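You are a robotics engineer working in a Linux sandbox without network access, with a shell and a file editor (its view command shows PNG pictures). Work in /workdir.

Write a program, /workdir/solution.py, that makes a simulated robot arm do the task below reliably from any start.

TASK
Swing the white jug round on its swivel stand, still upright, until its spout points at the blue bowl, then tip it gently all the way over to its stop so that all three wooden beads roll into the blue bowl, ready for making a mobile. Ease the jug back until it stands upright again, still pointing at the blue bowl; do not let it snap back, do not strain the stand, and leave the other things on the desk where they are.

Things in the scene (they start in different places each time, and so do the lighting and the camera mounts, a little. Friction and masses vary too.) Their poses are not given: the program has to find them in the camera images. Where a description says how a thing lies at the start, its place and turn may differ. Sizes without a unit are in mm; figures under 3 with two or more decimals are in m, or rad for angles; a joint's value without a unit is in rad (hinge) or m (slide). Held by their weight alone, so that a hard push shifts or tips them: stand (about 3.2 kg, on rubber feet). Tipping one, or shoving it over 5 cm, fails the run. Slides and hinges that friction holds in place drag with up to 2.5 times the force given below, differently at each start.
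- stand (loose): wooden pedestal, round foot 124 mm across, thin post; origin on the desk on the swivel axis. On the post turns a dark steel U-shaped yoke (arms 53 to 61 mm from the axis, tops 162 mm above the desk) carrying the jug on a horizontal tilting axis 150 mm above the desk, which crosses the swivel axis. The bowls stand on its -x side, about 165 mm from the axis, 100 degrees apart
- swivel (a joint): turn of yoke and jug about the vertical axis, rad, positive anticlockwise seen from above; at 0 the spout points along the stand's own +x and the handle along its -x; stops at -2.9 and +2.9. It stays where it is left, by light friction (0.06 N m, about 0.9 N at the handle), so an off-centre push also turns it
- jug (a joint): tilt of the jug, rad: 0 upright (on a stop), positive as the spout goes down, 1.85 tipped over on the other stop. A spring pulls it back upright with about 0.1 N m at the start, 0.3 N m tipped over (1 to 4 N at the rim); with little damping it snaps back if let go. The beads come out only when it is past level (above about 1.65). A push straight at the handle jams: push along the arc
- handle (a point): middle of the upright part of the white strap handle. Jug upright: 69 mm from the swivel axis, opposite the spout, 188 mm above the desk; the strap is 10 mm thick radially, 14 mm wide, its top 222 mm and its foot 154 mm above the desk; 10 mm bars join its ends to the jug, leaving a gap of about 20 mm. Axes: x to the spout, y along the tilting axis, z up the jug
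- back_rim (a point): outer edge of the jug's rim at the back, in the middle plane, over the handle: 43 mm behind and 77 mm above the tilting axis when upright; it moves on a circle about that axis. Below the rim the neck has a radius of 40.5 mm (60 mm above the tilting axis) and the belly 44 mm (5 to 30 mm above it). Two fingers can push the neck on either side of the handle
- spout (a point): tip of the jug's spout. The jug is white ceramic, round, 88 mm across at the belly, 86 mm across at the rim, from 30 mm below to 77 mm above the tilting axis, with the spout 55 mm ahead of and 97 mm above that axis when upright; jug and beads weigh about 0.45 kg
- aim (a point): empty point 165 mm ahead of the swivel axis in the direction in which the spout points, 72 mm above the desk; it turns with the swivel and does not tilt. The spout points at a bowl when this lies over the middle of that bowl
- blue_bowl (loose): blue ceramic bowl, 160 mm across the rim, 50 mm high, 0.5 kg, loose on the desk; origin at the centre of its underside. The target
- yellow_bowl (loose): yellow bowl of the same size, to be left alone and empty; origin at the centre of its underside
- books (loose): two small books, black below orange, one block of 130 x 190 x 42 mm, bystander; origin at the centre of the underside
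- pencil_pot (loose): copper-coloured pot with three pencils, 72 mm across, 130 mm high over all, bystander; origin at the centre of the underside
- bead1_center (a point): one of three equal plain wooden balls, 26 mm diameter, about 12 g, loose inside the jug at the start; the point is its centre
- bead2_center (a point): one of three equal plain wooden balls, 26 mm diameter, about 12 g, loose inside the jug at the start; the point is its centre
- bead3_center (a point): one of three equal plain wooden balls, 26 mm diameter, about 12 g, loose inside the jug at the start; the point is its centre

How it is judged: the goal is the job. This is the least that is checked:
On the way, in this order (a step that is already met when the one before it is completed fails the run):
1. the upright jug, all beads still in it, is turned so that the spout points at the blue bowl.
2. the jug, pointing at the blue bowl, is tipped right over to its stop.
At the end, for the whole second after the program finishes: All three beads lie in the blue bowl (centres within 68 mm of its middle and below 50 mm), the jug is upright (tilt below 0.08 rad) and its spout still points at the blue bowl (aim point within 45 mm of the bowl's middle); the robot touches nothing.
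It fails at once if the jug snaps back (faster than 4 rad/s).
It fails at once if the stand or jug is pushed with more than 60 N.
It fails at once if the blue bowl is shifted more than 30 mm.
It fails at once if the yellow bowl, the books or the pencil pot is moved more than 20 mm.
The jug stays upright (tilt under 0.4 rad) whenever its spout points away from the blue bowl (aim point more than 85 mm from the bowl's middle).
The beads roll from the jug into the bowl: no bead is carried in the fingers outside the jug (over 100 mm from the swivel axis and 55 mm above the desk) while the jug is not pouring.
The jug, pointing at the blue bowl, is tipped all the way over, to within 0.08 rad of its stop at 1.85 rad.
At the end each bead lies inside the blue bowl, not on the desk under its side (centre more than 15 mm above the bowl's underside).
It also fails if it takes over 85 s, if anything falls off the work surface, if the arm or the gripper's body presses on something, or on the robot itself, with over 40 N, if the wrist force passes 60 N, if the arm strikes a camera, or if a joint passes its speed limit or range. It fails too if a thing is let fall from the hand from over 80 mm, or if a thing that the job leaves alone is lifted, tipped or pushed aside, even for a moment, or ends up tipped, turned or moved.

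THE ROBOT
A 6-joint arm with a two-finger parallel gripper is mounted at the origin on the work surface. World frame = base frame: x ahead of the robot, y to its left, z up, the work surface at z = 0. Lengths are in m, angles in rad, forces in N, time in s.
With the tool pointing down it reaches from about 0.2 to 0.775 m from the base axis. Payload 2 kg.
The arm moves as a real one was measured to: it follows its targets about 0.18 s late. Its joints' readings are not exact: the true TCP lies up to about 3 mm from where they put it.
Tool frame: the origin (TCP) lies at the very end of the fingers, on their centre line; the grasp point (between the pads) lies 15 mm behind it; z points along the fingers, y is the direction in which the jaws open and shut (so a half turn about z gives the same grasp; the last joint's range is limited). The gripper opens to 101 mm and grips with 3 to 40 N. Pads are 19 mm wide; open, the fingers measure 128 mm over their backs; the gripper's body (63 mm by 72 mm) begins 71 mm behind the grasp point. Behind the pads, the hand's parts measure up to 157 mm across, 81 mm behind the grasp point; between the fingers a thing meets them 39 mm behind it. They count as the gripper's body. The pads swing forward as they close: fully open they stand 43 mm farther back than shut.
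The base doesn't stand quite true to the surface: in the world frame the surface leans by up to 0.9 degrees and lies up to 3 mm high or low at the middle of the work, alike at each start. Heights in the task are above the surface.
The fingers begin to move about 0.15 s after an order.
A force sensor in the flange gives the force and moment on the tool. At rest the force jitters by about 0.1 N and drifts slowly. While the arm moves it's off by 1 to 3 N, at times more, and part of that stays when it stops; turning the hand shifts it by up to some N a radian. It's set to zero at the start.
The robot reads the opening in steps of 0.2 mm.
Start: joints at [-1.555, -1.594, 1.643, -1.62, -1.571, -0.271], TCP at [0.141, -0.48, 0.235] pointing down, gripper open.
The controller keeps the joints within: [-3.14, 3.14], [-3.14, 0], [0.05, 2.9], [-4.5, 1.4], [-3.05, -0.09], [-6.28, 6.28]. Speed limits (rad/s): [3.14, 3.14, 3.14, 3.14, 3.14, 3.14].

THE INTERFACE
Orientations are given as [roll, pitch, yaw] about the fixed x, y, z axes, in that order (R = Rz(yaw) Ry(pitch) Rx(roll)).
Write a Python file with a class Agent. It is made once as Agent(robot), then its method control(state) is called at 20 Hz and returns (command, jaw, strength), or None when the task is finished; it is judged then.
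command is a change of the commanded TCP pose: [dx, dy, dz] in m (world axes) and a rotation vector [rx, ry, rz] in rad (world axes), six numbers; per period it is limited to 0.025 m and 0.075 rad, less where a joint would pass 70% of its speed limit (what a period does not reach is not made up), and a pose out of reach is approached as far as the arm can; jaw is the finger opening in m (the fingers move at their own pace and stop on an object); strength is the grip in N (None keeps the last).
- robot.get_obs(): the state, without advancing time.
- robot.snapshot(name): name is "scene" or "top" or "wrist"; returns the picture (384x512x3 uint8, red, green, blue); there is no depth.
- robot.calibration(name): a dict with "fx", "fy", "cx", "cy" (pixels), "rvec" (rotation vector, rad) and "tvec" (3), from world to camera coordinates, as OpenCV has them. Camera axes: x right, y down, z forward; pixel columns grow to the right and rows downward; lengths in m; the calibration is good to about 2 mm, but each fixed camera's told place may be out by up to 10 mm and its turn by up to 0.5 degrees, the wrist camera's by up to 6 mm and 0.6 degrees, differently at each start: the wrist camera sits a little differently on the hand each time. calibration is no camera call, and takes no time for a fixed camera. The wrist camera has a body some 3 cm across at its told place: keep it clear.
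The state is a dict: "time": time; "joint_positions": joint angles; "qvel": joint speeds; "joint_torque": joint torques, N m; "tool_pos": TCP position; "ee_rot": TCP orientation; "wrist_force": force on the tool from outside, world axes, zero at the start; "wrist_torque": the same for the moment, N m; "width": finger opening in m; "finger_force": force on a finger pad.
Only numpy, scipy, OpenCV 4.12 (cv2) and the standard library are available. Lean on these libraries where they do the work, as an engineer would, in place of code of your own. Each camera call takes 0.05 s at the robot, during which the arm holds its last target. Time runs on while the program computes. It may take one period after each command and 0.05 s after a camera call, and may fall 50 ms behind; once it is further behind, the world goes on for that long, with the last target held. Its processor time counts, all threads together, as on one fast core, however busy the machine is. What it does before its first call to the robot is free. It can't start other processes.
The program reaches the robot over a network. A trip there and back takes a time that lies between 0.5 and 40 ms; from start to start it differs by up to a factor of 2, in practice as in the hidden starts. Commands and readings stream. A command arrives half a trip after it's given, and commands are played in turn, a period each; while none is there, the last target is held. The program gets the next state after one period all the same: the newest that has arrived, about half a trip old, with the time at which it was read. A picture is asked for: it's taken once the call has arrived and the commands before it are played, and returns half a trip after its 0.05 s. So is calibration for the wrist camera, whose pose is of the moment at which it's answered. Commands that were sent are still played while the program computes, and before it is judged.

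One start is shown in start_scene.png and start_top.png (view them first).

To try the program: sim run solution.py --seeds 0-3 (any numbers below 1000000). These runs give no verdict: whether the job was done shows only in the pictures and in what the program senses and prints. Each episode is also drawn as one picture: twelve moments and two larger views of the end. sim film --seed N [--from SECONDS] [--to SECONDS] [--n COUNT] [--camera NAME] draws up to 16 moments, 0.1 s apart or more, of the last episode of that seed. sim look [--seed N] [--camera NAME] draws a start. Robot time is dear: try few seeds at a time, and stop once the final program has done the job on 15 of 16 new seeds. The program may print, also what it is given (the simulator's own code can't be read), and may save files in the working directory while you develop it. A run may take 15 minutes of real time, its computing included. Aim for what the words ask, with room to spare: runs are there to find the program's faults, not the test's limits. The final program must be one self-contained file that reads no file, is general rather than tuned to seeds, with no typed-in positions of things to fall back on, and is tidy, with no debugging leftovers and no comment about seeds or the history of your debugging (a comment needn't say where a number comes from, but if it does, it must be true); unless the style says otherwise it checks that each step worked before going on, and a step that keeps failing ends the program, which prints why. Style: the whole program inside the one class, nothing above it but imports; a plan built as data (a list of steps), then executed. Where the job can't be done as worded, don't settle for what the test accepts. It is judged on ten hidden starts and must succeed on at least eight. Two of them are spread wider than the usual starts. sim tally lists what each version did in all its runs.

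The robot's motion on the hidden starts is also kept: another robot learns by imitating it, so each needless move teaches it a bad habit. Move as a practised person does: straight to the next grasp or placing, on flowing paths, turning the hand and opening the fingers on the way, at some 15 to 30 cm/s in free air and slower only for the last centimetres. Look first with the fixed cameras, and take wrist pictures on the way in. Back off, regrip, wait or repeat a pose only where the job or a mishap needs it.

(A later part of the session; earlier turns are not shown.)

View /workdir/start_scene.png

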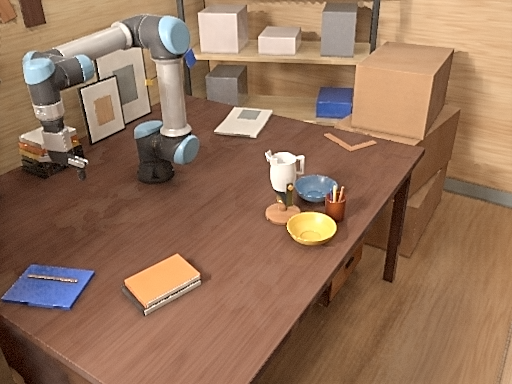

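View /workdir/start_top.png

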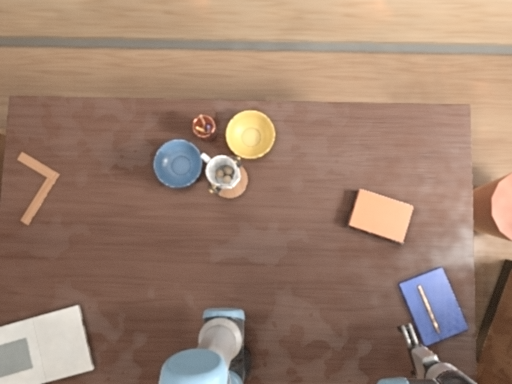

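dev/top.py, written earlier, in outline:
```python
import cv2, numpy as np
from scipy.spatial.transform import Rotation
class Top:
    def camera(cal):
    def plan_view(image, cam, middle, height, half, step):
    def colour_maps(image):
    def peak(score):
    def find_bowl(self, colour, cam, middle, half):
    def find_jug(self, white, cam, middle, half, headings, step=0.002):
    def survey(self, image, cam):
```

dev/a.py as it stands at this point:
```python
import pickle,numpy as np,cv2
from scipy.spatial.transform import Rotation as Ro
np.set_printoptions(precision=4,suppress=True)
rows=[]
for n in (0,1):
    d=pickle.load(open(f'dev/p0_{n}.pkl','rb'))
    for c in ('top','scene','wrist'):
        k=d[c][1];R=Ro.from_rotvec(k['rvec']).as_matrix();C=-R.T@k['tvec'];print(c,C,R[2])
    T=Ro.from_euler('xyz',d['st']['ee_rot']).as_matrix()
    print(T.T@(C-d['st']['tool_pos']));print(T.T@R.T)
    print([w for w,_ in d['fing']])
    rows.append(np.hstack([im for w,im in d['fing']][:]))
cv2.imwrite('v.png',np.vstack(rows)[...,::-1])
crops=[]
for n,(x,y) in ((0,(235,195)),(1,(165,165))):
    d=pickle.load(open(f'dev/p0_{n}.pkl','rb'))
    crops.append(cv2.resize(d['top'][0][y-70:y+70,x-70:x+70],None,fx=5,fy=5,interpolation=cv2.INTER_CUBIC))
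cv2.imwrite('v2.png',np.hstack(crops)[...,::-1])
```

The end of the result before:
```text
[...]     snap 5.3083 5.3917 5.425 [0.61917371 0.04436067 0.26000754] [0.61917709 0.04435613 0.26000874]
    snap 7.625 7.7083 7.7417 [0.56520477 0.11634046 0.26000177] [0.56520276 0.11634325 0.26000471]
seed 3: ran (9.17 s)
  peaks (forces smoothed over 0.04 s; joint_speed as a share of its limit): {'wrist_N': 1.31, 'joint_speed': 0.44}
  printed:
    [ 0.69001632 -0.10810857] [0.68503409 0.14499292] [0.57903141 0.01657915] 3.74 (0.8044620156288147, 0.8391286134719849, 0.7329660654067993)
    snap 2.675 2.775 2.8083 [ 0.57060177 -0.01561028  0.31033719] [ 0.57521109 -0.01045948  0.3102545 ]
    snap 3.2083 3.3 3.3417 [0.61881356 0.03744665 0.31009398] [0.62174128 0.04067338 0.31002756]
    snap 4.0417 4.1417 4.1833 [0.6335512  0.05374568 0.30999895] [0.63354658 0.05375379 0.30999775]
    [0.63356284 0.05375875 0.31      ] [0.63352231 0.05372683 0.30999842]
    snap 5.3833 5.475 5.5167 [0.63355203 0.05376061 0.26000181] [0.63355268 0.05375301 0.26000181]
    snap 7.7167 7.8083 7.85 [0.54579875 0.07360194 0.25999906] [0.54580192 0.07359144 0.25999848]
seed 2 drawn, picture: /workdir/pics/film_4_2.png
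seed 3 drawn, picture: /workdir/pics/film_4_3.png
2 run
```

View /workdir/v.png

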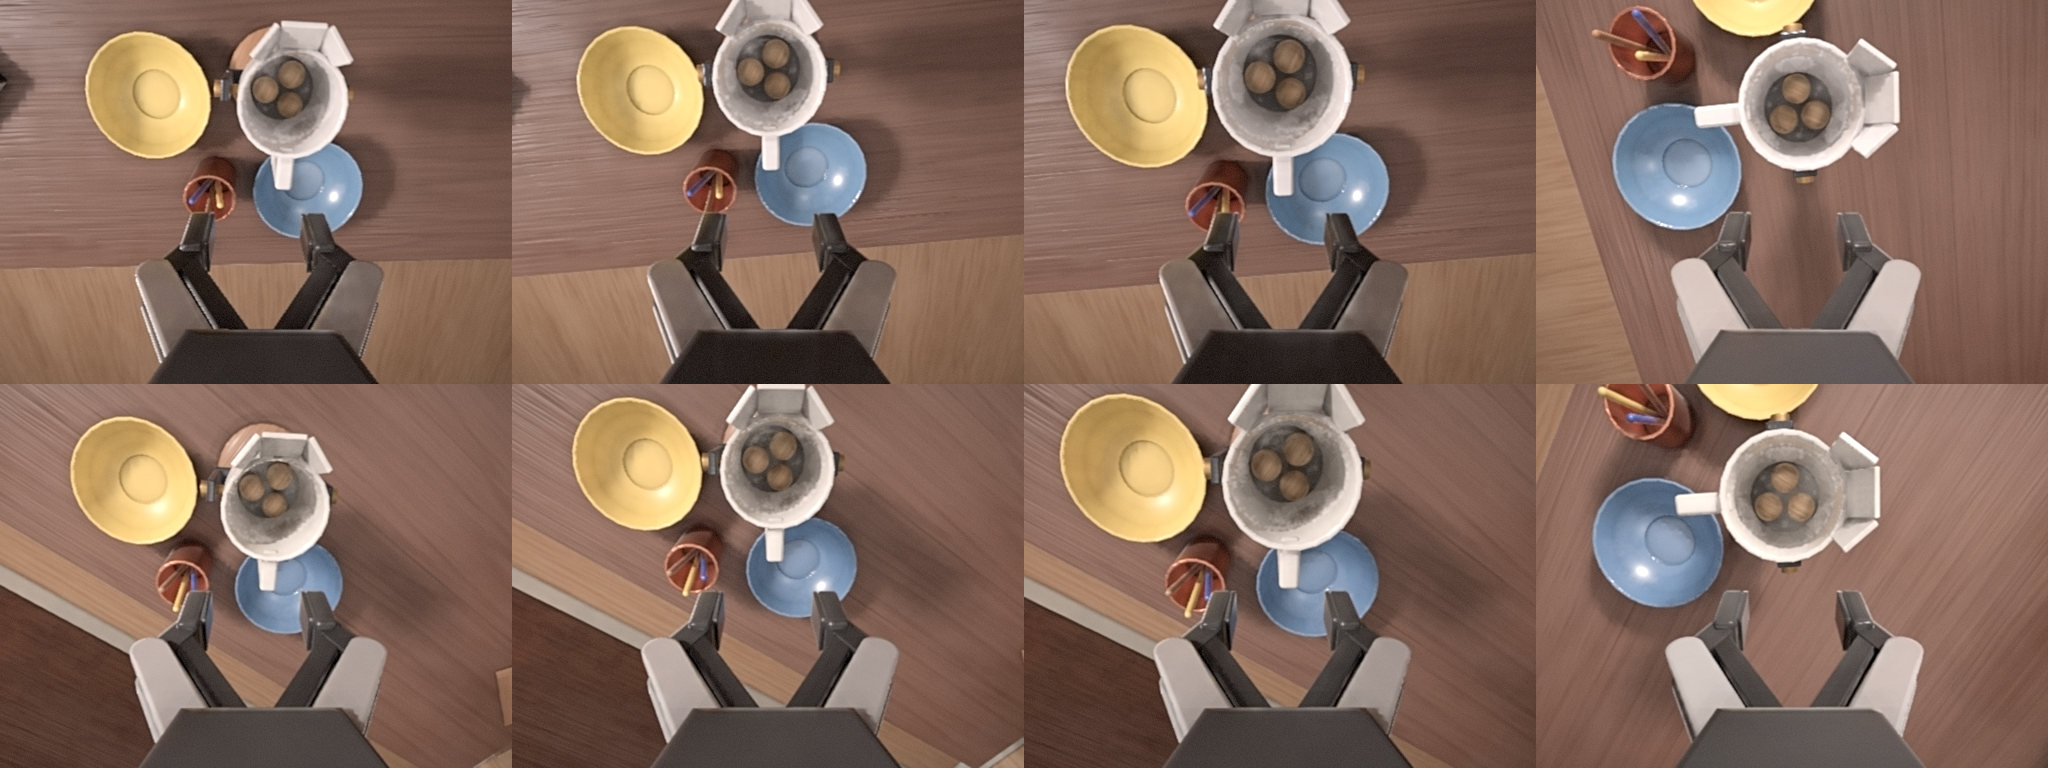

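```bash
cd /workdir; cat > dev/w.py <<'E'
import sys;sys.path.insert(0,'dev')
from top import *
import pickle,glob
from scipy.optimize import least_squares
from scipy.ndimage import map_coordinates
np.set_printoptions(precision=4,suppress=True,linewidth=150)
T=Top()
def model():
    a=np.radians(np.r_[65:160:5,205:300:5]);P=[np.c_[.043*np.cos(a),.043*np.sin(a),0*a+.227]];N=[np.c_[np.cos(a),np.sin(a),0*a]]
    x=np.linspace(-.071,-.052,8)
    for s in(1,-1): P.append(np.c_[x,0*x+s*.007,0*x+.222]);N.append(np.c_[0*x,0*x+s,0*x])
    y=np.linspace(-.004,.004,3);P.append(np.c_[0*y-.074,y,0*y+.222]);N.append(np.c_[0*y-1,0*y,0*y])
    return np.vstack(P),np.vstack(N)
P,N=model()
def proj(cam,X):
    K,R,C=cam;q=(X-C)@R@K.T;return q[:,:2]/q[:,2:]
def place(p,X):
    return X@Rotation.from_euler('z',p[3]).as_matrix().T+p[:3]
out=[]
for f in sorted(glob.glob('dev/p1_*.pkl')):
    d=pickle.load(open(f,'rb'));print(d['a'],d['h']);row=[]
    for im,c,o,o2 in d['views']:
        K,R,C=T.camera(c);H2=Rotation.from_euler('xyz',o2['ee_rot']).as_matrix();H=Rotation.from_euler('xyz',o['ee_rot']).as_matrix()
        cam=(K,H@H2.T@R,o['tool_pos']+H@H2.T@(C-o2['tool_pos']))
        w=T.colour_maps(im)['white']
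        a,h,s=T.find_jug(w,cam,d['a'],.03,d['h']+np.linspace(-.2,.2,9))
        p=np.r_[a,0,h]
        for reach in(8,4):
            u=proj(cam,place(p,P));n=proj(cam,place(p,P+.001*N))-u;n/=np.linalg.norm(n,axis=1)[:,None]
            t=np.arange(-reach,reach+.1,.25);S=u[:,None]+n[:,None]*t[:,None]
            g=lambda S:map_coordinates(w,[S[...,1],S[...,0]],order=1)
            D=g(S-n[:,None])-g(S+n[:,None]);k=D.argmax(1);E=u+n*t[k][:,None]
            r=least_squares(lambda p:((proj(cam,place(p,P))-E)*n).sum(1),p,loss='cauchy',f_scale=.5,x_scale=[1,1,1,15]);p=r.x
        print(a,round(h,3),round(s,2),p,np.median(abs(r.fun)).round(2),np.percentile(D.max(1),[10,50]),'v',(o2['tool_pos']-o['tool_pos'])/(o2['time']-o['time']),H2.T@(C-o2['tool_pos']))
        big=cv2.resize(im,None,fx=2,fy=2)
        for q in proj(cam,place(p,P)):cv2.circle(big,tuple(np.round(q*2+.5).astype(int).tolist()),1,(255,0,0),-1)
        x=int(u[:,0].mean()*2);row.append(big[:480,x-190:x+190])
    out.append(np.hstack(row))
cv2.imwrite('v.png',np.vstack(out)[...,::-1])
E
python3 dev/w.py
```

View /workdir/v.png

```text
[0.5536 0.0514] 3.035
[0.5594 0.062 ] 3.235 0.63 [ 0.5662  0.0651 -0.0033  3.2975] 0.39 [0.0632 0.3822] v [ 0.1439  0.1609 -0.0011] [ 0.0966 -0.0024 -0.1718]
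[0.555  0.0592] 3.035 0.71 [ 0.5571  0.0597 -0.0012  3.0335] 0.21 [0.2887 0.4754] v [ 0.0702  0.0784 -0.0011] [ 0.0966 -0.0024 -0.1717]
[0.5513 0.054 ] 3.035 0.6 [ 0.5523  0.0536 -0.0023  3.0625] 0.22 [0.3669 0.5263] v [ 0.0001  0.0001 -0.0003] [ 0.0966 -0.0024 -0.1718]
[0.5514 0.0535] 3.035 0.59 [ 0.5524  0.053  -0.0025  3.0614] 0.19 [0.265 0.507] v [ 0.0001 -0.0001  0.    ] [ 0.0966 -0.0024 -0.1718]
[0.5451 0.0555] 3.035 0.71 [ 0.5463  0.0551 -0.0045  3.063 ] 0.22 [0.3976 0.5744] v [-0.0001  0.0001  0.0001] [ 0.0966 -0.0024 -0.1718]
[0.579  0.0166] 3.74
[0.5882 0.0316] 3.74 0.6 [0.5899 0.0358 0.0012 3.6946] 0.43 [0.0622 0.3371] v [ 0.1384  0.1547 -0.0025] [ 0.0966 -0.0024 -0.1718]
[0.5816 0.0286] 3.74 0.66 [0.5825 0.0306 0.0008 3.7135] 0.22 [0.2657 0.501 ] v [ 0.0702  0.0774 -0.0016] [ 0.0966 -0.0024 -0.1718]
[0.5783 0.025 ] 3.74 0.51 [0.5784 0.0258 0.0001 3.7276] 0.26 [0.3328 0.5217] v [-0.0001  0.0002 -0.    ] [ 0.0966 -0.0024 -0.1718]
[0.5783 0.0251] 3.74 0.55 [ 0.5785  0.0257 -0.0002  3.7243] 0.23 [0.2167 0.4826] v [ 0.     -0.0002  0.    ] [ 0.0966 -0.0024 -0.1718]
[0.579  0.0241] 3.74 0.67 [ 0.5794  0.0252 -0.0011  3.7343] 0.2 [0.3571 0.5337] v [ 0.0001 -0.0003 -0.    ] [ 0.0966 -0.0024 -0.1718]
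```

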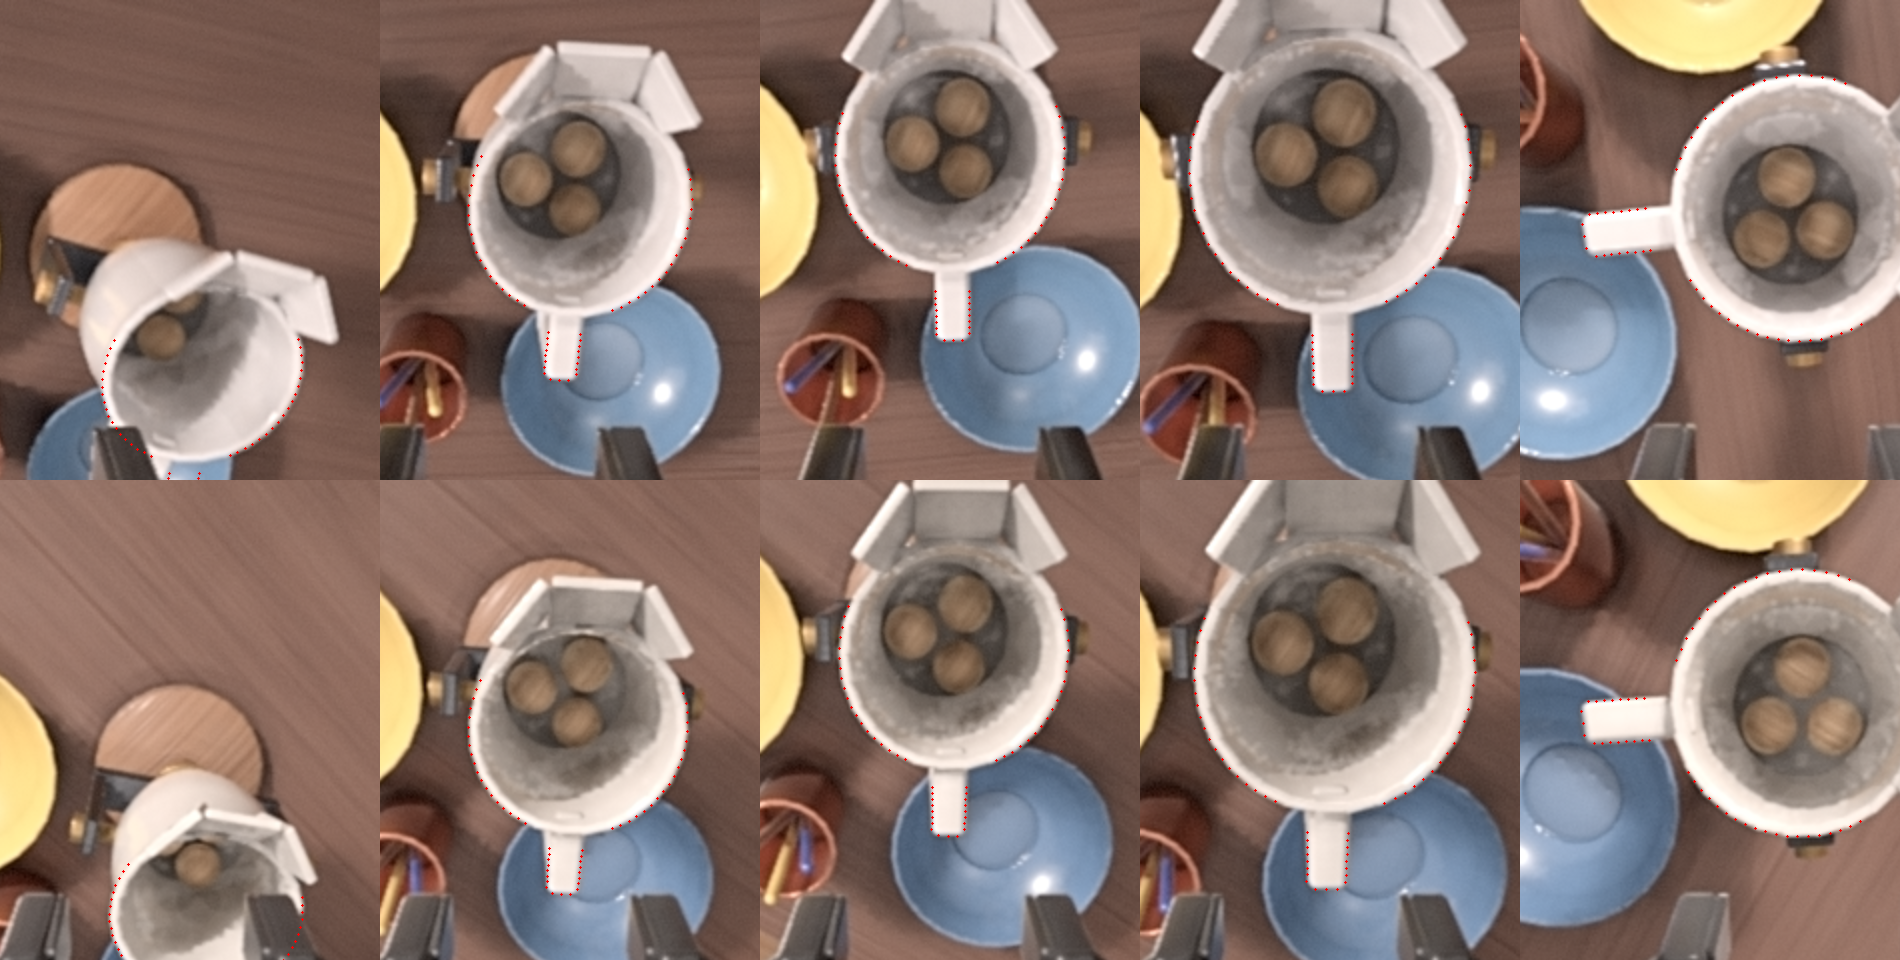

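```bash
cd /workdir; cat > solution.py <<'E'
import cv2
import numpy as np
from scipy.ndimage import map_coordinates
from scipy.optimize import least_squares
from scipy.spatial.transform import Rotation


class Agent:
    """Swings the jug round to the blue bowl, pours out its beads and eases it back.

    The fingers straddle the handle without clamping it. They swing the jug by the
    handle and tip it by pushing its neck, so the arm never fights the stand's hinges.

    A hand pose is [x, y, z, yaw, lean]: yaw is the heading of the camera's side of
    the hand, and a positive lean moves the fingertips towards that side.
    """

    PERIOD = 0.05
    EXPOSURE = 0.05

    # Heights are above the desk; the jug's outline is measured from its tilting axis.
    PIVOT_Z, RIM_Z, HANDLE_Z, BOWL_Z = 0.150, 0.227, 0.222, 0.050
    RIM_R, BOWL_R, BEAD_R = 0.043, 0.080, 0.013
    HANDLE_END, HANDLE_HALF = 0.074, 0.007
    WALL_HEIGHTS, WALL_RADII = (0.030, 0.060, 0.077), (0.044, 0.0405, 0.043)
    STOP_TILT = 1.85

    PAD_HALF, FINGER_LINK = 0.0095, 0.053
    JAW_WIDE, JAW_SWING, JAW_PUSH, GRIP = 0.050, 0.018, 0.026, 20.0
    HOLD_R, HOLD_Z, CLEAR_Z = 0.066, 0.203, 0.325
    LEAN = 0.2
    TURN_LEVER = 0.2        # m of path that one radian of turn counts as
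    ACCELERATION = 0.5

    def __init__(self, robot):
        self.outline = self.jug_outline()
        self.robot = robot
        self.state = robot.get_obs()
        self.pose = np.r_[self.state["tool_pos"], self.state["ee_rot"][2], 0.0]
        self.jaw = self.state["width"]
        self.sightings = []
        self.tilt = 0.0
        self.plan = [
            {"name": "find the jug and bowls", "act": self.survey, "tries": 3},
            {"name": "straddle the handle", "act": self.straddle, "tries": 3},
            {"name": "swing to the blue bowl", "act": self.swing, "tries": 3},
            {"name": "tip to the stop", "act": self.tip, "tries": 1},
            {"name": "ease back", "act": self.ease_back, "tries": 1, "always": True},
            {"name": "withdraw", "act": self.withdraw, "tries": 1, "always": True},
        ]
        self.commands = self.execute()

    def control(self, state):
        self.state = state
        return next(self.commands, None)

    def execute(self):
        """Runs the plan. A step yields commands and returns its fault, or None."""
        failed = False
        for step in self.plan:
            if failed and not step.get("always"):
                continue
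            for _ in range(step["tries"]):
                fault = yield from step["act"]()
                if fault is None:
                    break
                print(f"{step['name']}: {fault}")
            else:
                print(f"Giving up: could not {step['name']}.")
                failed = True
        if not failed:
            print("Done.")

    # ------------------------------------------------------------------ steps

    def survey(self):
        camera = self.camera(self.robot.calibration("top"))
        self.mount = self.wrist_mount()
        maps = self.colour_maps(self.robot.snapshot("top"))
        yellow, yellow_score = self.find_bowl(maps["yellow"], camera, camera[2][:2], 0.55)
        blue, blue_score = self.find_bowl(maps["blue"], camera, yellow, 0.3)
        between = (blue + yellow) / 2
        across = 0.106 * self.direction(self.bearing(blue - yellow) + np.pi / 2)
        axis, heading, _ = max(
            (self.find_jug(maps["white"], camera, between + side * across, 0.05,
                           np.linspace(0, 2 * np.pi, 36, endpoint=False), 0.004) for side in (1, -1)),
            key=lambda found: found[2])
        axis, heading, jug_score = self.find_jug(
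            maps["white"], camera, axis, 0.01, heading + np.linspace(-0.2, 0.2, 17), 0.002)
        if min(yellow_score, blue_score) < 0.3 or jug_score < 0.5:
            yield self.command(self.pose)
            return "not all of them show in the top picture"

        zero = self.bearing(axis - between)
        self.heading = self.near(heading, zero)
        self.aim = self.near(self.bearing(blue - axis), zero)
        self.bowl_distance = np.linalg.norm(blue - axis)
        self.axis = np.r_[axis, 0.0]

        # Of the equivalent hand yaws, take the nearest that keeps the last joint in range.
        joints = self.state["joint_positions"]
        base_turn = self.bearing(axis) - self.bearing(self.pose)
        last_joint = lambda yaw: joints[5] + base_turn - (yaw - self.pose[3])
        turns = min((t for t in 2 * np.pi * np.arange(-2, 3)
                     if max(abs(last_joint(self.heading + t)), abs(last_joint(self.aim + t))) < 5.9),
                    key=lambda t: abs(self.heading + t - self.pose[3]))
        self.heading += turns
        self.aim += turns

    def straddle(self):
        start = self.pose.copy()
        self.jaw = self.JAW_WIDE

        def path(s):
            goal = self.hold_pose(self.heading, 0.0)
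            corner, below = goal.copy(), goal.copy()
            corner[2], below[2] = self.CLEAR_Z, self.CLEAR_Z - 0.065
            share = min(0.10 / np.linalg.norm(start[:3] - corner[:3]), 0.5)
            before = corner + share * (start - corner)
            if s < 1:
                return start + s * (before - start)
            if s < 2:
                return self.bezier([before, corner, below], s - 1)
            return below + (s - 2) * (goal - below)

        speed = lambda s: np.interp(s, (1, 1.7, 2.3, 3), (0.30, 0.14, 0.10, 0.06))
        for s in self.timing(path, 0, 3, speed):
            pass
        yield from self.glide(path, 0, 3, speed, look_at=1.7, events=((2.75, self.JAW_SWING),))
        yield from self.wait(0.2)

    def swing(self):
        first, lean = self.heading, self.pose[4]
        self.jaw = self.JAW_SWING
        self.lead = np.sign(self.aim - first) * (self.JAW_SWING / 2 - self.HANDLE_HALF) / self.HANDLE_END

        def path(s):
            return self.hold_pose(first + s * (self.aim + self.lead - first), lean + s * (self.LEAN - lean))

        yield from self.glide(path, 0, 1, lambda s: 0.26, look_at=0.6)
        yield from self.wait(0.25)
        self.look()
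        if abs(self.heading - self.aim) > 0.07:
            return f"the spout is {self.heading - self.aim:+.2f} rad off"

    def tip(self):
        self.jaw = self.JAW_PUSH
        path = lambda tilt: self.push_pose(tilt, np.interp(tilt, (0, 1.85), (0.058, 0.064)))
        speed = lambda tilt: np.interp(tilt, (-0.25, 0, 0.3, 1.25, 1.6, 1.75), (0.05, 0.04, 0.06, 0.06, 0.02, 0.008))
        pushes = []

        def at_stop(tilt):
            self.tilt = tilt
            pushes.append(self.push_force(tilt))
            return tilt > 1.7 and pushes[-1] > np.median(pushes[-16:-4]) + 3.0

        stopped = yield from self.glide(path, -0.25, 2.05, speed, until=at_stop)
        yield from self.wait(0.6)
        self.wrist_picture()
        if not stopped:
            return "the stop was not felt"

    def ease_back(self):
        path = lambda tilt: self.push_pose(tilt, np.interp(tilt, (0, 1.85), (0.064, 0.064)))
        speed = lambda tilt: np.interp(tilt, (0.1, 0.45), (0.035, 0.07))
        yield from self.glide(path, self.tilt, -0.25, speed)
        self.look()

    def withdraw(self):
        start = self.pose.copy()
        goal = start + np.r_[-0.03 * self.direction(start[3]), 0.08, 0, 0]
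        self.jaw = self.JAW_WIDE
        yield from self.glide(lambda s: start + s * (goal - start), 0, 1, lambda s: 0.18)
        yield from self.wait(0.2)

    # ------------------------------------------------------------ hand poses

    def hold_pose(self, heading, lean):
        """The fingers on either side of the upright jug's handle."""
        return np.r_[self.axis + np.r_[-self.HOLD_R * self.direction(heading), self.HOLD_Z], heading, lean]

    def push_pose(self, tilt, height):
        """The fingertips on the neck, their front edges at the given height up the jug."""
        angle = max(tilt, 0.0) + self.LEAN
        forward = np.array([np.cos(angle), np.sin(angle)])
        finger = np.array([np.sin(angle), -np.cos(angle)])
        back = np.linspace(0, 2 * self.PAD_HALF, 5)
        radii = np.interp(height - back * forward[1], self.WALL_HEIGHTS, self.WALL_RADII)
        front = np.min(back * forward[0] - np.sqrt(radii ** 2 - (self.JAW_PUSH / 2) ** 2))
        shortening = self.FINGER_LINK - np.sqrt(self.FINGER_LINK ** 2 - (self.JAW_PUSH / 2) ** 2)
        x, z = np.array([front, height]) - self.PAD_HALF * forward + shortening * finger
        if tilt < 0:
            ahead, up = x + 0.07 * tilt, z + 0.015 * tilt
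        else:
            ahead, up = x * np.cos(tilt) + z * np.sin(tilt), z * np.cos(tilt) - x * np.sin(tilt)
        offset = np.r_[ahead * self.direction(self.heading), self.PIVOT_Z + up]
        return np.r_[self.axis + offset, self.heading, self.LEAN]

    def push_force(self, tilt):
        normal = np.r_[np.cos(tilt) * self.direction(self.heading), -np.sin(tilt)]
        return -normal @ self.state["wrist_force"]

    # ---------------------------------------------------------------- motion

    def command(self, pose):
        turn = self.orientation(pose) * self.orientation(self.pose).inv()
        change = np.r_[pose[:3] - self.pose[:3], turn.as_rotvec()]
        self.pose = pose
        return change, self.jaw, self.GRIP

    def wait(self, seconds):
        for _ in range(round(seconds / self.PERIOD)):
            yield self.command(self.pose)

    def timing(self, path, first, last, speed):
        """The path's parameter at each period, from rest to rest within the speed limit."""
        s = np.linspace(first, last, 61)
        steps = np.diff([path(value) for value in s], axis=0)
        lengths = np.maximum(np.linalg.norm(steps[:, :3], axis=1),
                             self.TURN_LEVER * np.linalg.norm(steps[:, 3:], axis=1) / 0.93)
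        along = np.r_[0, np.cumsum(lengths + 1e-7)]
        fine = np.linspace(0, along[-1], 400)
        limit = np.array([speed(value) for value in np.interp(fine, along, s)]) ** 2
        limit[[0, -1]] = 0
        v = np.sqrt(np.min(limit + 2 * self.ACCELERATION * abs(fine[:, None] - fine), axis=1))
        times = np.r_[0, np.cumsum(2 * np.diff(fine) / (v[1:] + v[:-1]))]
        ticks = np.linspace(0, times[-1], int(times[-1] / self.PERIOD) + 2)[1:]
        return np.interp(np.interp(ticks, times, fine), along, s)

    def glide(self, path, first, last, speed, look_at=None, events=(), until=None):
        values = self.timing(path, first, last, speed)
        offset, since = self.pose - path(first), -1
        for i, s in enumerate(values):
            for at, jaw in events:
                if s >= at:
                    self.jaw = jaw
            done = min((i - since) / min(10, len(values) - 1 - since), 1)
            yield self.command(path(s) + offset * (1 - done * done * (3 - 2 * done)))
            if until and until(s):
                return True
            if look_at is not None and s >= look_at:
                look_at = None
                self.look()
                offset, since = self.pose - path(s), i
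        return False

    # ------------------------------------------------------------ wrist camera

    def wrist_mount(self):
        """The wrist camera in the tool frame, read while the arm is at rest."""
        K, R, centre = self.camera(self.robot.calibration("wrist"))
        hand = Rotation.from_euler("xyz", self.state["ee_rot"]).as_matrix()
        return K, hand.T @ R, hand.T @ (centre - self.state["tool_pos"])

    def wrist_picture(self):
        """A picture, with the camera and the hand's rotation as they were when it was taken."""
        before = self.state
        image = self.robot.snapshot("wrist")
        after = self.state = self.robot.get_obs()
        share = max(1 - self.EXPOSURE / max(after["time"] - before["time"], 1e-3), 0)
        r0, r1 = (Rotation.from_euler("xyz", state["ee_rot"]) for state in (before, after))
        hand = ((r1 * r0.inv()) ** share * r0).as_matrix()
        tcp = (1 - share) * np.asarray(before["tool_pos"]) + share * np.asarray(after["tool_pos"])
        K, R, centre = self.mount
        return image, (K, hand @ R, tcp + hand @ centre), hand

    def look(self):
        """Updates the upright jug's axis and heading from a wrist picture; False if unseen."""
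        image, camera, hand = self.wrist_picture()
        white = self.colour_maps(image)["white"]
        expected = self.near(self.bearing(hand[:, 0]), self.pose[3]) if self.sightings else self.heading
        middle, heading, _ = self.find_jug(white, camera, self.axis[:2], 0.035,
                                           expected + np.linspace(-0.3, 0.3, 7), 0.002)
        jug, support = self.fit_outline(white, camera, np.r_[middle, self.axis[2], heading])
        self.last_fit = jug, support
        if support < 0.6:
            return False
        self.heading = jug[3]
        self.sightings.append((jug[:3], hand))

        # The error of the camera's mount turns with the hand and the jug's axis does not,
        # so sightings at different yaws tell them apart. Rows are scaled by their spread.
        rows = [np.hstack([np.eye(3), hand]) / 0.001 for _, hand in self.sightings]
        seen = [place / 0.001 for place, _ in self.sightings]
        priors = np.eye(6)[2:] / 0.003
        self.axis = np.linalg.lstsq(np.vstack(rows + [priors]), np.hstack(seen + [np.zeros(4)]), rcond=None)[0][:3]
        return True

    def jug_outline(self):
        """Points and outward normals along the rim and the handle's top, in the jug's axes."""
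        angles = np.radians(np.r_[65:165:5, 200:300:5])
        points = [(self.RIM_R * np.cos(a), self.RIM_R * np.sin(a), self.RIM_Z) for a in angles]
        normals = [(np.cos(a), np.sin(a), 0) for a in angles]
        for side in (1, -1):
            for x in np.linspace(self.RIM_R + 0.005, self.HANDLE_END - 0.003, 8):
                points.append((-x, side * self.HANDLE_HALF, self.HANDLE_Z))
                normals.append((0, side, 0))
        return np.array(points), np.array(normals, float)

    def fit_outline(self, white, camera, jug):
        """Fits [x, y, z, heading] to the jug's edges; also gives the share of edges that agree."""
        points, normals = self.outline

        def pixels(jug, local):
            c, s = np.cos(jug[3]), np.sin(jug[3])
            return self.project(camera, local @ np.array([[c, s, 0], [-s, c, 0], [0, 0, 1]]) + jug[:3])

        for reach in (9, 4):
            at = pixels(jug, points)
            out = pixels(jug, points + 0.001 * normals) - at
            out /= np.linalg.norm(out, axis=1, keepdims=True)
            offsets = np.arange(-reach - 1, reach + 1.1, 0.25)
            line = at[:, None] + out[:, None] * offsets[:, None]
            profile = map_coordinates(white, [line[..., 1], line[..., 0]], order=1, mode="nearest")
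            drop = profile[:, :-8] - profile[:, 8:]
            edges = at + out * offsets[4 + drop.argmax(axis=1), None]
            clear = drop.max(axis=1) > 0.08
            fit = least_squares(lambda p: clear * np.sum((pixels(p, points) - edges) * out, axis=1), jug,
                                loss="cauchy", f_scale=0.7, x_scale=[1, 1, 1, 15], max_nfev=20)
            jug = fit.x
        return jug, np.mean(clear & (abs(fit.fun) < 1.2))

    # ---------------------------------------------------------------- pictures

    @staticmethod
    def colour_maps(image):
        r, g, b = cv2.split(image.astype(np.float32) + 1)
        low, high = np.minimum(np.minimum(r, g), b), np.maximum(np.maximum(r, g), b)
        return {"blue": np.clip((b - r) / high / 0.2, 0, 1),
                "yellow": np.clip((g - b - np.maximum(r - g, 0)) / high / 0.15 - 0.3, 0, 1),
                "white": np.clip((2 * low - high) / 255, 0, 1)}

    @staticmethod
    def plan_view(image, camera, middle, height, half, step):
        """The picture laid onto a level square (columns along x, rows along y), and its corner."""
        K, R, centre = camera
        n = 2 * round(half / step) + 1
        corner = np.r_[np.asarray(middle) - (n // 2) * step, height]
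        H = K @ R.T @ np.column_stack([[step, 0, 0], [0, step, 0], corner - centre])
        view = cv2.warpPerspective(image, H, (n, n), flags=cv2.INTER_LINEAR | cv2.WARP_INVERSE_MAP,
                                   borderMode=cv2.BORDER_REPLICATE)
        return view, corner[:2]

    @staticmethod
    def peak(score):
        _, best, _, (i, j) = cv2.minMaxLoc(score)
        around = np.pad(score, 1, mode="edge")[j:j + 3, i:i + 3]
        shift = [0.5 * (c - a) / max(2 * b - a - c, 1e-9) for a, b, c in (around[1], around[:, 1])]
        return best, np.array([i, j]) + shift

    def find_bowl(self, colour, camera, middle, half):
        """The middle of the bowl-sized disc of this colour, and how well it matches."""
        for step in (0.005, 0.002):
            view, corner = self.plan_view(colour, camera, middle, self.BOWL_Z, half + 0.1, step)
            n = round(0.1 / step)
            radius = np.hypot(*np.mgrid[-n:n + 1, -n:n + 1]) * step
            disc = np.clip((self.BOWL_R - radius) / step + 0.5, 0, 1)
            band = abs(radius - self.BOWL_R) < 0.018
            inside, outside = disc * band, (1 - disc) * band
            kernel = (inside / inside.sum() - outside / outside.sum()).astype(np.float32)
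            score, at = self.peak(cv2.matchTemplate(view, kernel, cv2.TM_CCORR))
            middle, half = corner + (at + n) * step, 0.012
        return middle, score

    def find_jug(self, white, camera, middle, half, headings, step):
        """The best match of rim, handle and spout seen from above: middle, heading, score."""
        view, corner = self.plan_view(white, camera, middle, self.RIM_Z, half + 0.09, step)
        n = round(0.09 / step)
        v, u = np.mgrid[-n:n + 1, -n:n + 1] * step
        radius = np.hypot(u, v)
        soft = lambda depth: np.clip(depth / 0.003 + 0.5, 0, 1)
        body = soft(self.RIM_R - radius) * (0.4 + 0.6 * soft(radius - 0.036))
        found = []
        for heading in headings:
            c, s = self.direction(heading)
            x, y = u * c + v * s, abs(v * c - u * s)
            handle = 1.5 * soft(self.HANDLE_HALF - y) * soft(x + self.HANDLE_END) * soft(-0.04 - x)
            spout = soft(0.056 - x - 0.45 * y) * soft(x - 0.032) * soft(0.026 - y)
            shape = np.maximum(body, np.maximum(handle, spout)).astype(np.float32)
            found.append((*self.peak(cv2.matchTemplate(view, shape, cv2.TM_CCOEFF_NORMED)), heading))
        score, at, heading = max(found, key=lambda match: match[0])
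        return corner + (at + n) * step, heading, score

    # ---------------------------------------------------------------- geometry

    @staticmethod
    def camera(calibration):
        """Camera matrix, camera-to-world rotation and camera position."""
        c = calibration
        K = np.array([[c["fx"], 0, c["cx"]], [0, c["fy"], c["cy"]], [0, 0, 1.0]])
        R = Rotation.from_rotvec(c["rvec"]).as_matrix().T
        return K, R, -R @ np.asarray(c["tvec"], float)

    @staticmethod
    def project(camera, points):
        K, R, centre = camera
        rays = (points - centre) @ R @ K.T
        return rays[:, :2] / rays[:, 2:]

    @staticmethod
    def orientation(pose):
        return Rotation.from_euler("xyz", [np.pi, -pose[4], pose[3]])

    @staticmethod
    def bezier(points, s):
        return (1 - s) ** 2 * points[0] + 2 * s * (1 - s) * points[1] + s ** 2 * points[2]

    @staticmethod
    def direction(angle):
        return np.array([np.cos(angle), np.sin(angle)])

    @staticmethod
    def bearing(vector):
        return np.arctan2(vector[1], vector[0])

    @staticmethod
    def near(angle, reference):
        return reference + (angle - reference + np.pi) % (2 * np.pi) - np.pi
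E
cat > dev/hook.py <<'E'

import pickle as _pk
_Base = Agent
class Agent(_Base):
    def __init__(s, robot):
        s.D={'log':[],'pics':[]}
        super().__init__(robot)
    def wrist_picture(s):
        r=super().wrist_picture(); s.D['pics'].append((s.state['time'],)+r); return r
    def fit_outline(s,*a):
        r=super().fit_outline(*a); s._f=r; return r
    def look(s,*a):
        r=super().look(*a)
        print('look t=%.2f'%s.state['time'],np.round(s._f[0],4),'sup %.2f'%s._f[1],'axis',np.round(s.axis,4),'aim %.3f'%s.aim,'bowl %.3f'%s.bowl_distance)
        return r
    def control(s,st):
        c=super().control(st)
        s.D['log'].append((st,s.pose.copy(),s.tilt,s.jaw))
        if c is None:
            s.D.update(axis=s.axis,heading=s.heading,aim=s.aim,dist=s.bowl_distance)
            tag='%03d_%03d'%(s.axis[0]*1000,s.axis[1]*1000+500); print('tag',tag)
            _pk.dump(s.D,open('/workdir/dev/logs/%s.pkl'%tag,'wb'))
        return c
E
cat > dev/run.sh <<'E'
cd /workdir; mkdir -p dev/logs; cat ${2:-solution.py} dev/hook.py > dev/logged.py; sim run dev/logged.py --seeds $1
E
cat > dev/plot.py <<'E'
import sys,pickle,numpy as np,cv2,glob,os
fs=sorted(glob.glob('/workdir/dev/logs/*.pkl'),key=os.path.getmtime)[-int(sys.argv[1]):]
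rows=[];pics=[]
for f in fs:
    D=pickle.load(open(f,'rb'));L=D['log'];t=np.array([l[0]['time'] for l in L]);F=np.array([l[0]['wrist_force'] for l in L]);P=np.array([l[0]['tool_pos'] for l in L]);C=np.array([l[1] for l in L])
    h=C[:,3];fx=F[:,0]*np.cos(h)+F[:,1]*np.sin(h);fy=-F[:,0]*np.sin(h)+F[:,1]*np.cos(h)
    im=np.full((300,1500,3),255,np.uint8);X=lambda t:(t*70).astype(int)
    for v in range(-5,21,5):cv2.line(im,(0,230-v*11),(1500,230-v*11),(200,200,200));cv2.putText(im,str(v),(0,230-v*11),0,.4,0)
    for s in range(22):cv2.line(im,(s*70,0),(s*70,300),(230,230,230));cv2.putText(im,str(s),(s*70,298),0,.4,0)
    sp=np.r_[0,np.linalg.norm(np.diff(P,axis=0),axis=1)/np.maximum(np.diff(t),1e-3)]
    for y,c in((fx,(0,0,255)),(fy,(0,160,0)),(F[:,2],(255,0,0)),(np.array([l[2] for l in L])*10,(0,0,0)),(sp*50,(200,0,200)),(np.array([l[0]['width'] for l in L])*200,(0,200,200))):
        cv2.polylines(im,[np.c_[X(t),(230-y*11).astype(int)].astype(np.int32)],False,c,1,cv2.LINE_AA)
    cv2.putText(im,os.path.basename(f),(1350,20),0,.5,0);rows.append(im)
    p=[q[1][:300,76:436,::-1] for q in D['pics']][:6];p+=[p[0]*0]*(6-len(p));pics.append(np.hstack(p))
cv2.imwrite('/workdir/v.png',np.vstack(rows));cv2.imwrite('/workdir/v2.png',np.vstack(pics))
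E
bash dev/run.sh 2; python3 dev/plot.py 1
```

View /workdir/v.png

View /workdir/v2.png

```text
seed 2: ran (17.95 s)
  peaks (forces smoothed over 0.04 s; joint_speed as a share of its limit): {'wrist_N': 11.61, 'joint_speed': 0.48}
  printed:
    look t=3.03 [ 5.5240e-01  5.3800e-02 -2.2000e-03 -3.2295e+00] sup 0.89 axis [ 0.5524  0.0538 -0.001 ] aim -5.996 bowl 0.168
    look t=5.97 [ 5.4990e-01  4.7900e-02 -3.3000e-03 -4.6613e+00] sup 0.77 axis [ 0.5484  0.052  -0.0014] aim -5.996 bowl 0.168
    look t=7.45 [ 5.4550e-01  4.8900e-02 -4.1000e-03 -5.9844e+00] sup 0.84 axis [ 0.5483  0.0518 -0.0015] aim -5.996 bowl 0.168
    look t=15.57 [ 5.4560e-01  4.8700e-02 -4.1000e-03 -6.0073e+00] sup 0.89 axis [ 0.5483  0.0518 -0.0016] aim -5.996 bowl 0.168
    Done.
    tag 548_551
seed 2 drawn, picture: /workdir/pics/film_5_2.png
1 run
```

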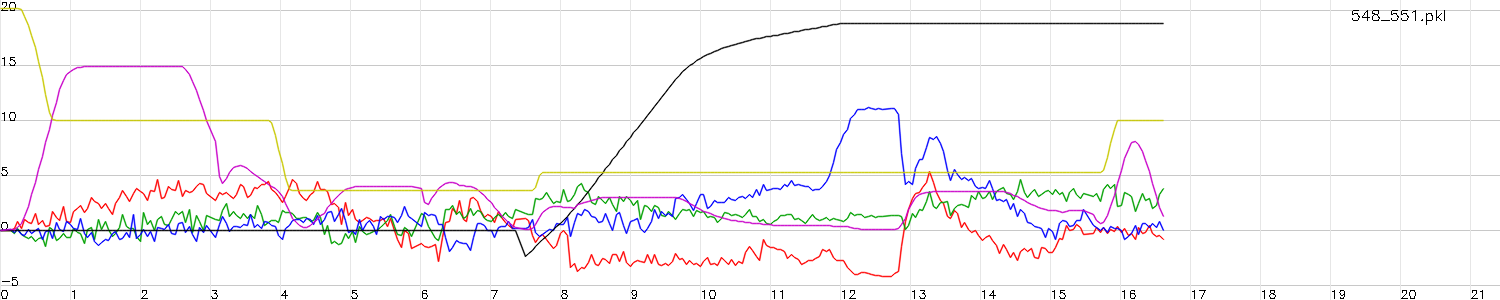

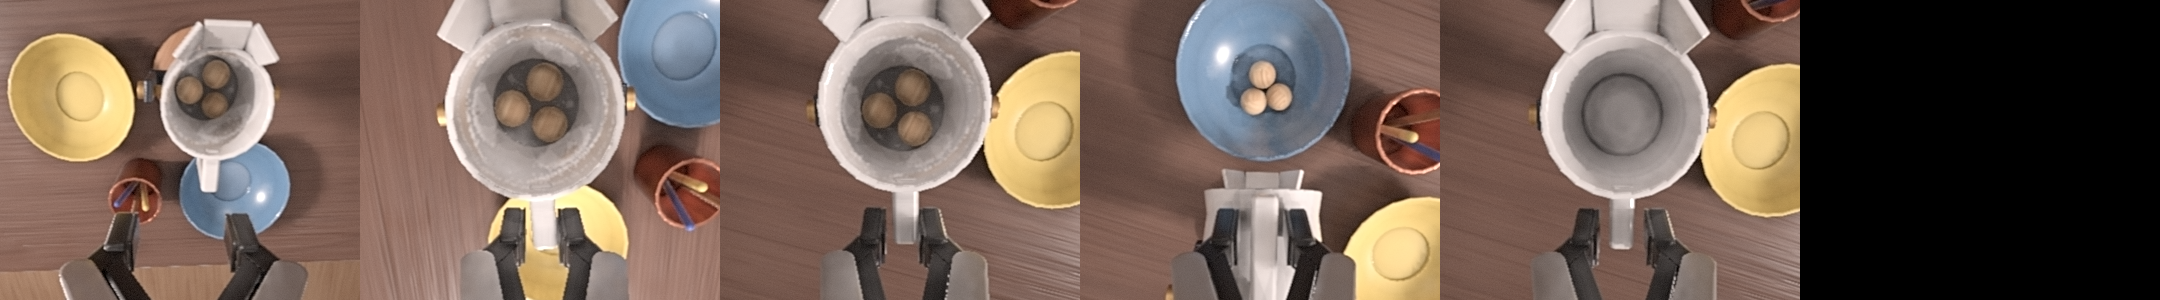

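```bash
cd /workdir; sim film --seed 2 --from 9.5 --to 12.5 --n 16; sim film --seed 2 --from 9.5 --to 12.5 --n 16 --camera wrist; python3 - <<'E'
import pickle,numpy as np
D=pickle.load(open('dev/logs/548_551.pkl','rb'));h=D['heading'];d=np.array([np.cos(h),np.sin(h)])
for st,p,t,j in D['log']:
    if 11<st['time']<14:
        F=st['wrist_force'];P=st['tool_pos']-D['axis'];p=p[:3]-D['axis']
        print('%.2f cmd %.3f  %.1f %.1f  meas %.1f %.1f  F %.1f %.1f'%(st['time'],t,p[:2]@d*1e3,p[2]*1e3,P[:2]@d*1e3,P[2]*1e3,F[:2]@d,F[2]))
E
```

View /workdir/pics/film_5_2.png

```text
picture: /workdir/pics/part_0_2.png
picture: /workdir/pics/part_1_2.png
11.05 cmd 1.767  63.0 180.3  meas 61.9 182.4  F -1.7 3.8
11.10 cmd 1.773  63.2 180.0  meas 62.1 182.1  F -1.8 3.8
11.15 cmd 1.778  63.5 179.7  meas 62.3 181.7  F -1.8 3.6
11.20 cmd 1.784  63.7 179.3  meas 62.6 181.4  F -1.9 4.2
11.25 cmd 1.790  63.9 179.0  meas 62.8 181.0  F -2.6 4.0
11.30 cmd 1.796  64.1 178.7  meas 63.0 180.7  F -2.2 4.5
11.35 cmd 1.801  64.3 178.4  meas 63.2 180.4  F -2.5 4.0
11.40 cmd 1.807  64.6 178.0  meas 63.4 180.0  F -2.7 4.2
11.45 cmd 1.813  64.8 177.7  meas 63.7 179.7  F -3.1 4.0
11.50 cmd 1.818  65.0 177.3  meas 63.9 179.4  F -2.9 4.0
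11.55 cmd 1.824  65.2 177.0  meas 64.1 179.1  F -2.8 4.0
11.60 cmd 1.830  65.4 176.7  meas 64.3 178.7  F -2.8 3.6
11.65 cmd 1.835  65.6 176.3  meas 64.6 178.4  F -2.6 3.7
11.70 cmd 1.841  65.8 176.0  meas 64.8 178.0  F -2.4 3.7
11.75 cmd 1.847  66.0 175.6  meas 65.0 177.7  F -1.8 4.0
11.80 cmd 1.852  66.2 175.3  meas 65.2 177.4  F -2.0 4.4
11.85 cmd 1.858  66.4 174.9  meas 65.4 177.0  F -1.8 4.9
11.90 cmd 1.864  66.6 174.6  meas 65.7 176.8  F -2.6 6.2
11.95 cmd 1.869  66.8 174.2  meas 65.9 176.5  F -2.8 7.3
12.00 cmd 1.875  66.8 174.2  meas 66.2 176.3  F -2.8 8.0
12.05 cmd 1.875  66.8 174.2  meas 66.4 176.0  F -2.8 8.7
12.10 cmd 1.875  66.8 174.2  meas 66.6 175.8  F -3.4 9.1
12.15 cmd 1.875  66.8 174.2  meas 66.8 175.6  F -3.7 10.1
12.20 cmd 1.875  66.8 174.2  meas 66.9 175.5  F -4.1 10.5
12.25 cmd 1.875  66.8 174.2  meas 67.0 175.5  F -4.1 10.9
12.30 cmd 1.875  66.8 174.2  meas 67.1 175.4  F -3.9 10.9
12.35 cmd 1.875  66.8 174.2  meas 67.1 175.4  F -3.8 11.0
12.40 cmd 1.875  66.8 174.2  meas 67.1 175.4  F -4.0 11.2
12.45 cmd 1.875  66.8 174.2  meas 67.1 175.4  F -4.1 11.0
12.50 cmd 1.875  66.8 174.2  meas 67.1 175.4  F -4.2 11.0
12.55 cmd 1.875  66.8 174.2  meas 67.1 175.4  F -4.2 11.0
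12.60 cmd 1.875  66.5 174.8  meas 67.1 175.4  F -4.2 11.0
12.73 cmd 1.875  65.6 176.4  meas 67.1 175.4  F -4.3 11.1
12.78 cmd 1.875  64.0 179.0  meas 67.1 175.4  F -4.0 11.1
12.83 cmd 1.875  62.1 181.9  meas 67.0 175.5  F -3.8 10.5
12.88 cmd 1.875  60.0 184.7  meas 66.7 175.9  F -1.5 7.0
12.93 cmd 1.875  57.8 187.4  meas 66.1 176.7  F 0.8 4.1
12.98 cmd 1.875  55.5 190.0  meas 65.1 178.3  F 1.8 4.4
13.03 cmd 1.875  53.0 192.5  meas 63.9 180.5  F 2.8 4.2
13.08 cmd 1.875  50.5 194.9  meas 62.3 183.0  F 3.3 5.6
13.13 cmd 1.875  47.8 197.1  meas 60.5 185.7  F 3.3 6.4
13.18 cmd 1.875  45.0 199.2  meas 58.5 188.3  F 3.8 6.4
13.23 cmd 1.875  42.3 201.3  meas 56.4 190.9  F 4.2 7.5
13.28 cmd 1.875  39.6 203.6  meas 54.0 193.4  F 5.2 8.4
13.33 cmd 1.875  36.9 205.8  meas 51.6 195.9  F 4.3 8.2
13.38 cmd 1.875  34.1 207.9  meas 48.9 198.1  F 3.4 8.5
13.43 cmd 1.875  31.3 209.8  meas 46.2 200.3  F 2.6 7.9
13.48 cmd 1.875  28.3 211.6  meas 43.4 202.4  F 2.4 7.1
13.53 cmd 1.875  25.2 213.3  meas 40.5 204.4  F 1.2 5.4
13.58 cmd 1.875  22.1 214.8  meas 37.6 206.3  F 1.0 4.5
13.63 cmd 1.875  18.9 216.2  meas 34.8 208.3  F 1.8 5.5
13.68 cmd 1.875  15.6 217.4  meas 31.9 210.2  F 1.5 5.0
13.73 cmd 1.875  12.3 218.4  meas 28.8 211.9  F 0.2 4.6
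13.78 cmd 1.875  8.9 219.4  meas 25.7 213.5  F 0.6 4.7
13.83 cmd 1.875  5.5 220.1  meas 22.6 215.0  F -0.0 4.5
13.88 cmd 1.875  2.1 220.7  meas 19.4 216.4  F -0.3 4.7
13.93 cmd 1.875  -1.3 221.1  meas 16.1 217.5  F -0.1 4.0
13.98 cmd 1.875  -4.8 221.4  meas 12.7 218.6  F -0.5 3.8
```

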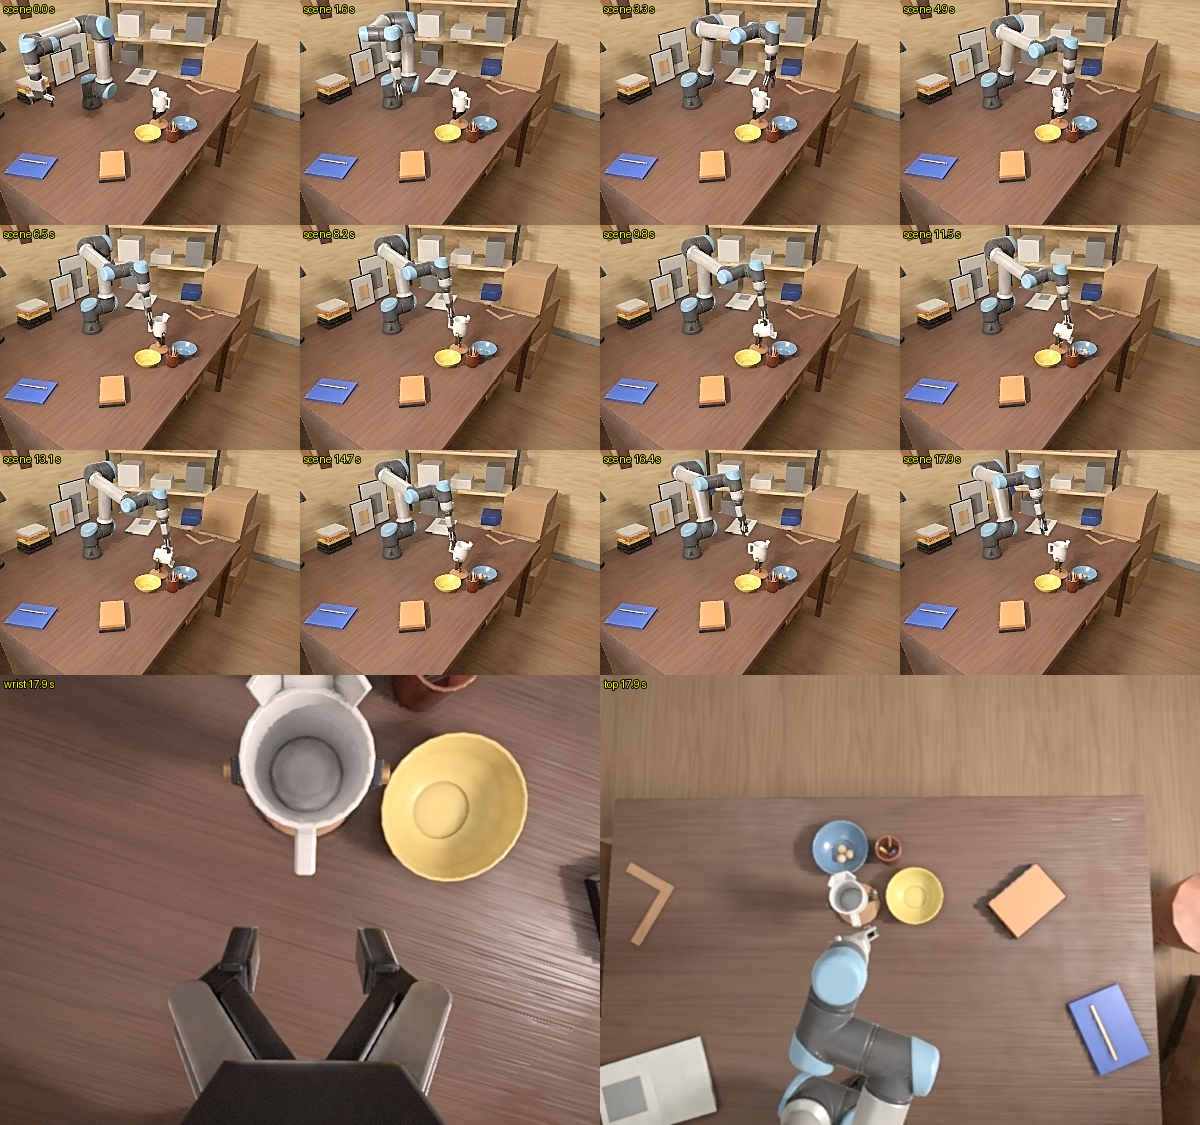

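View /workdir/pics/part_1_2.png

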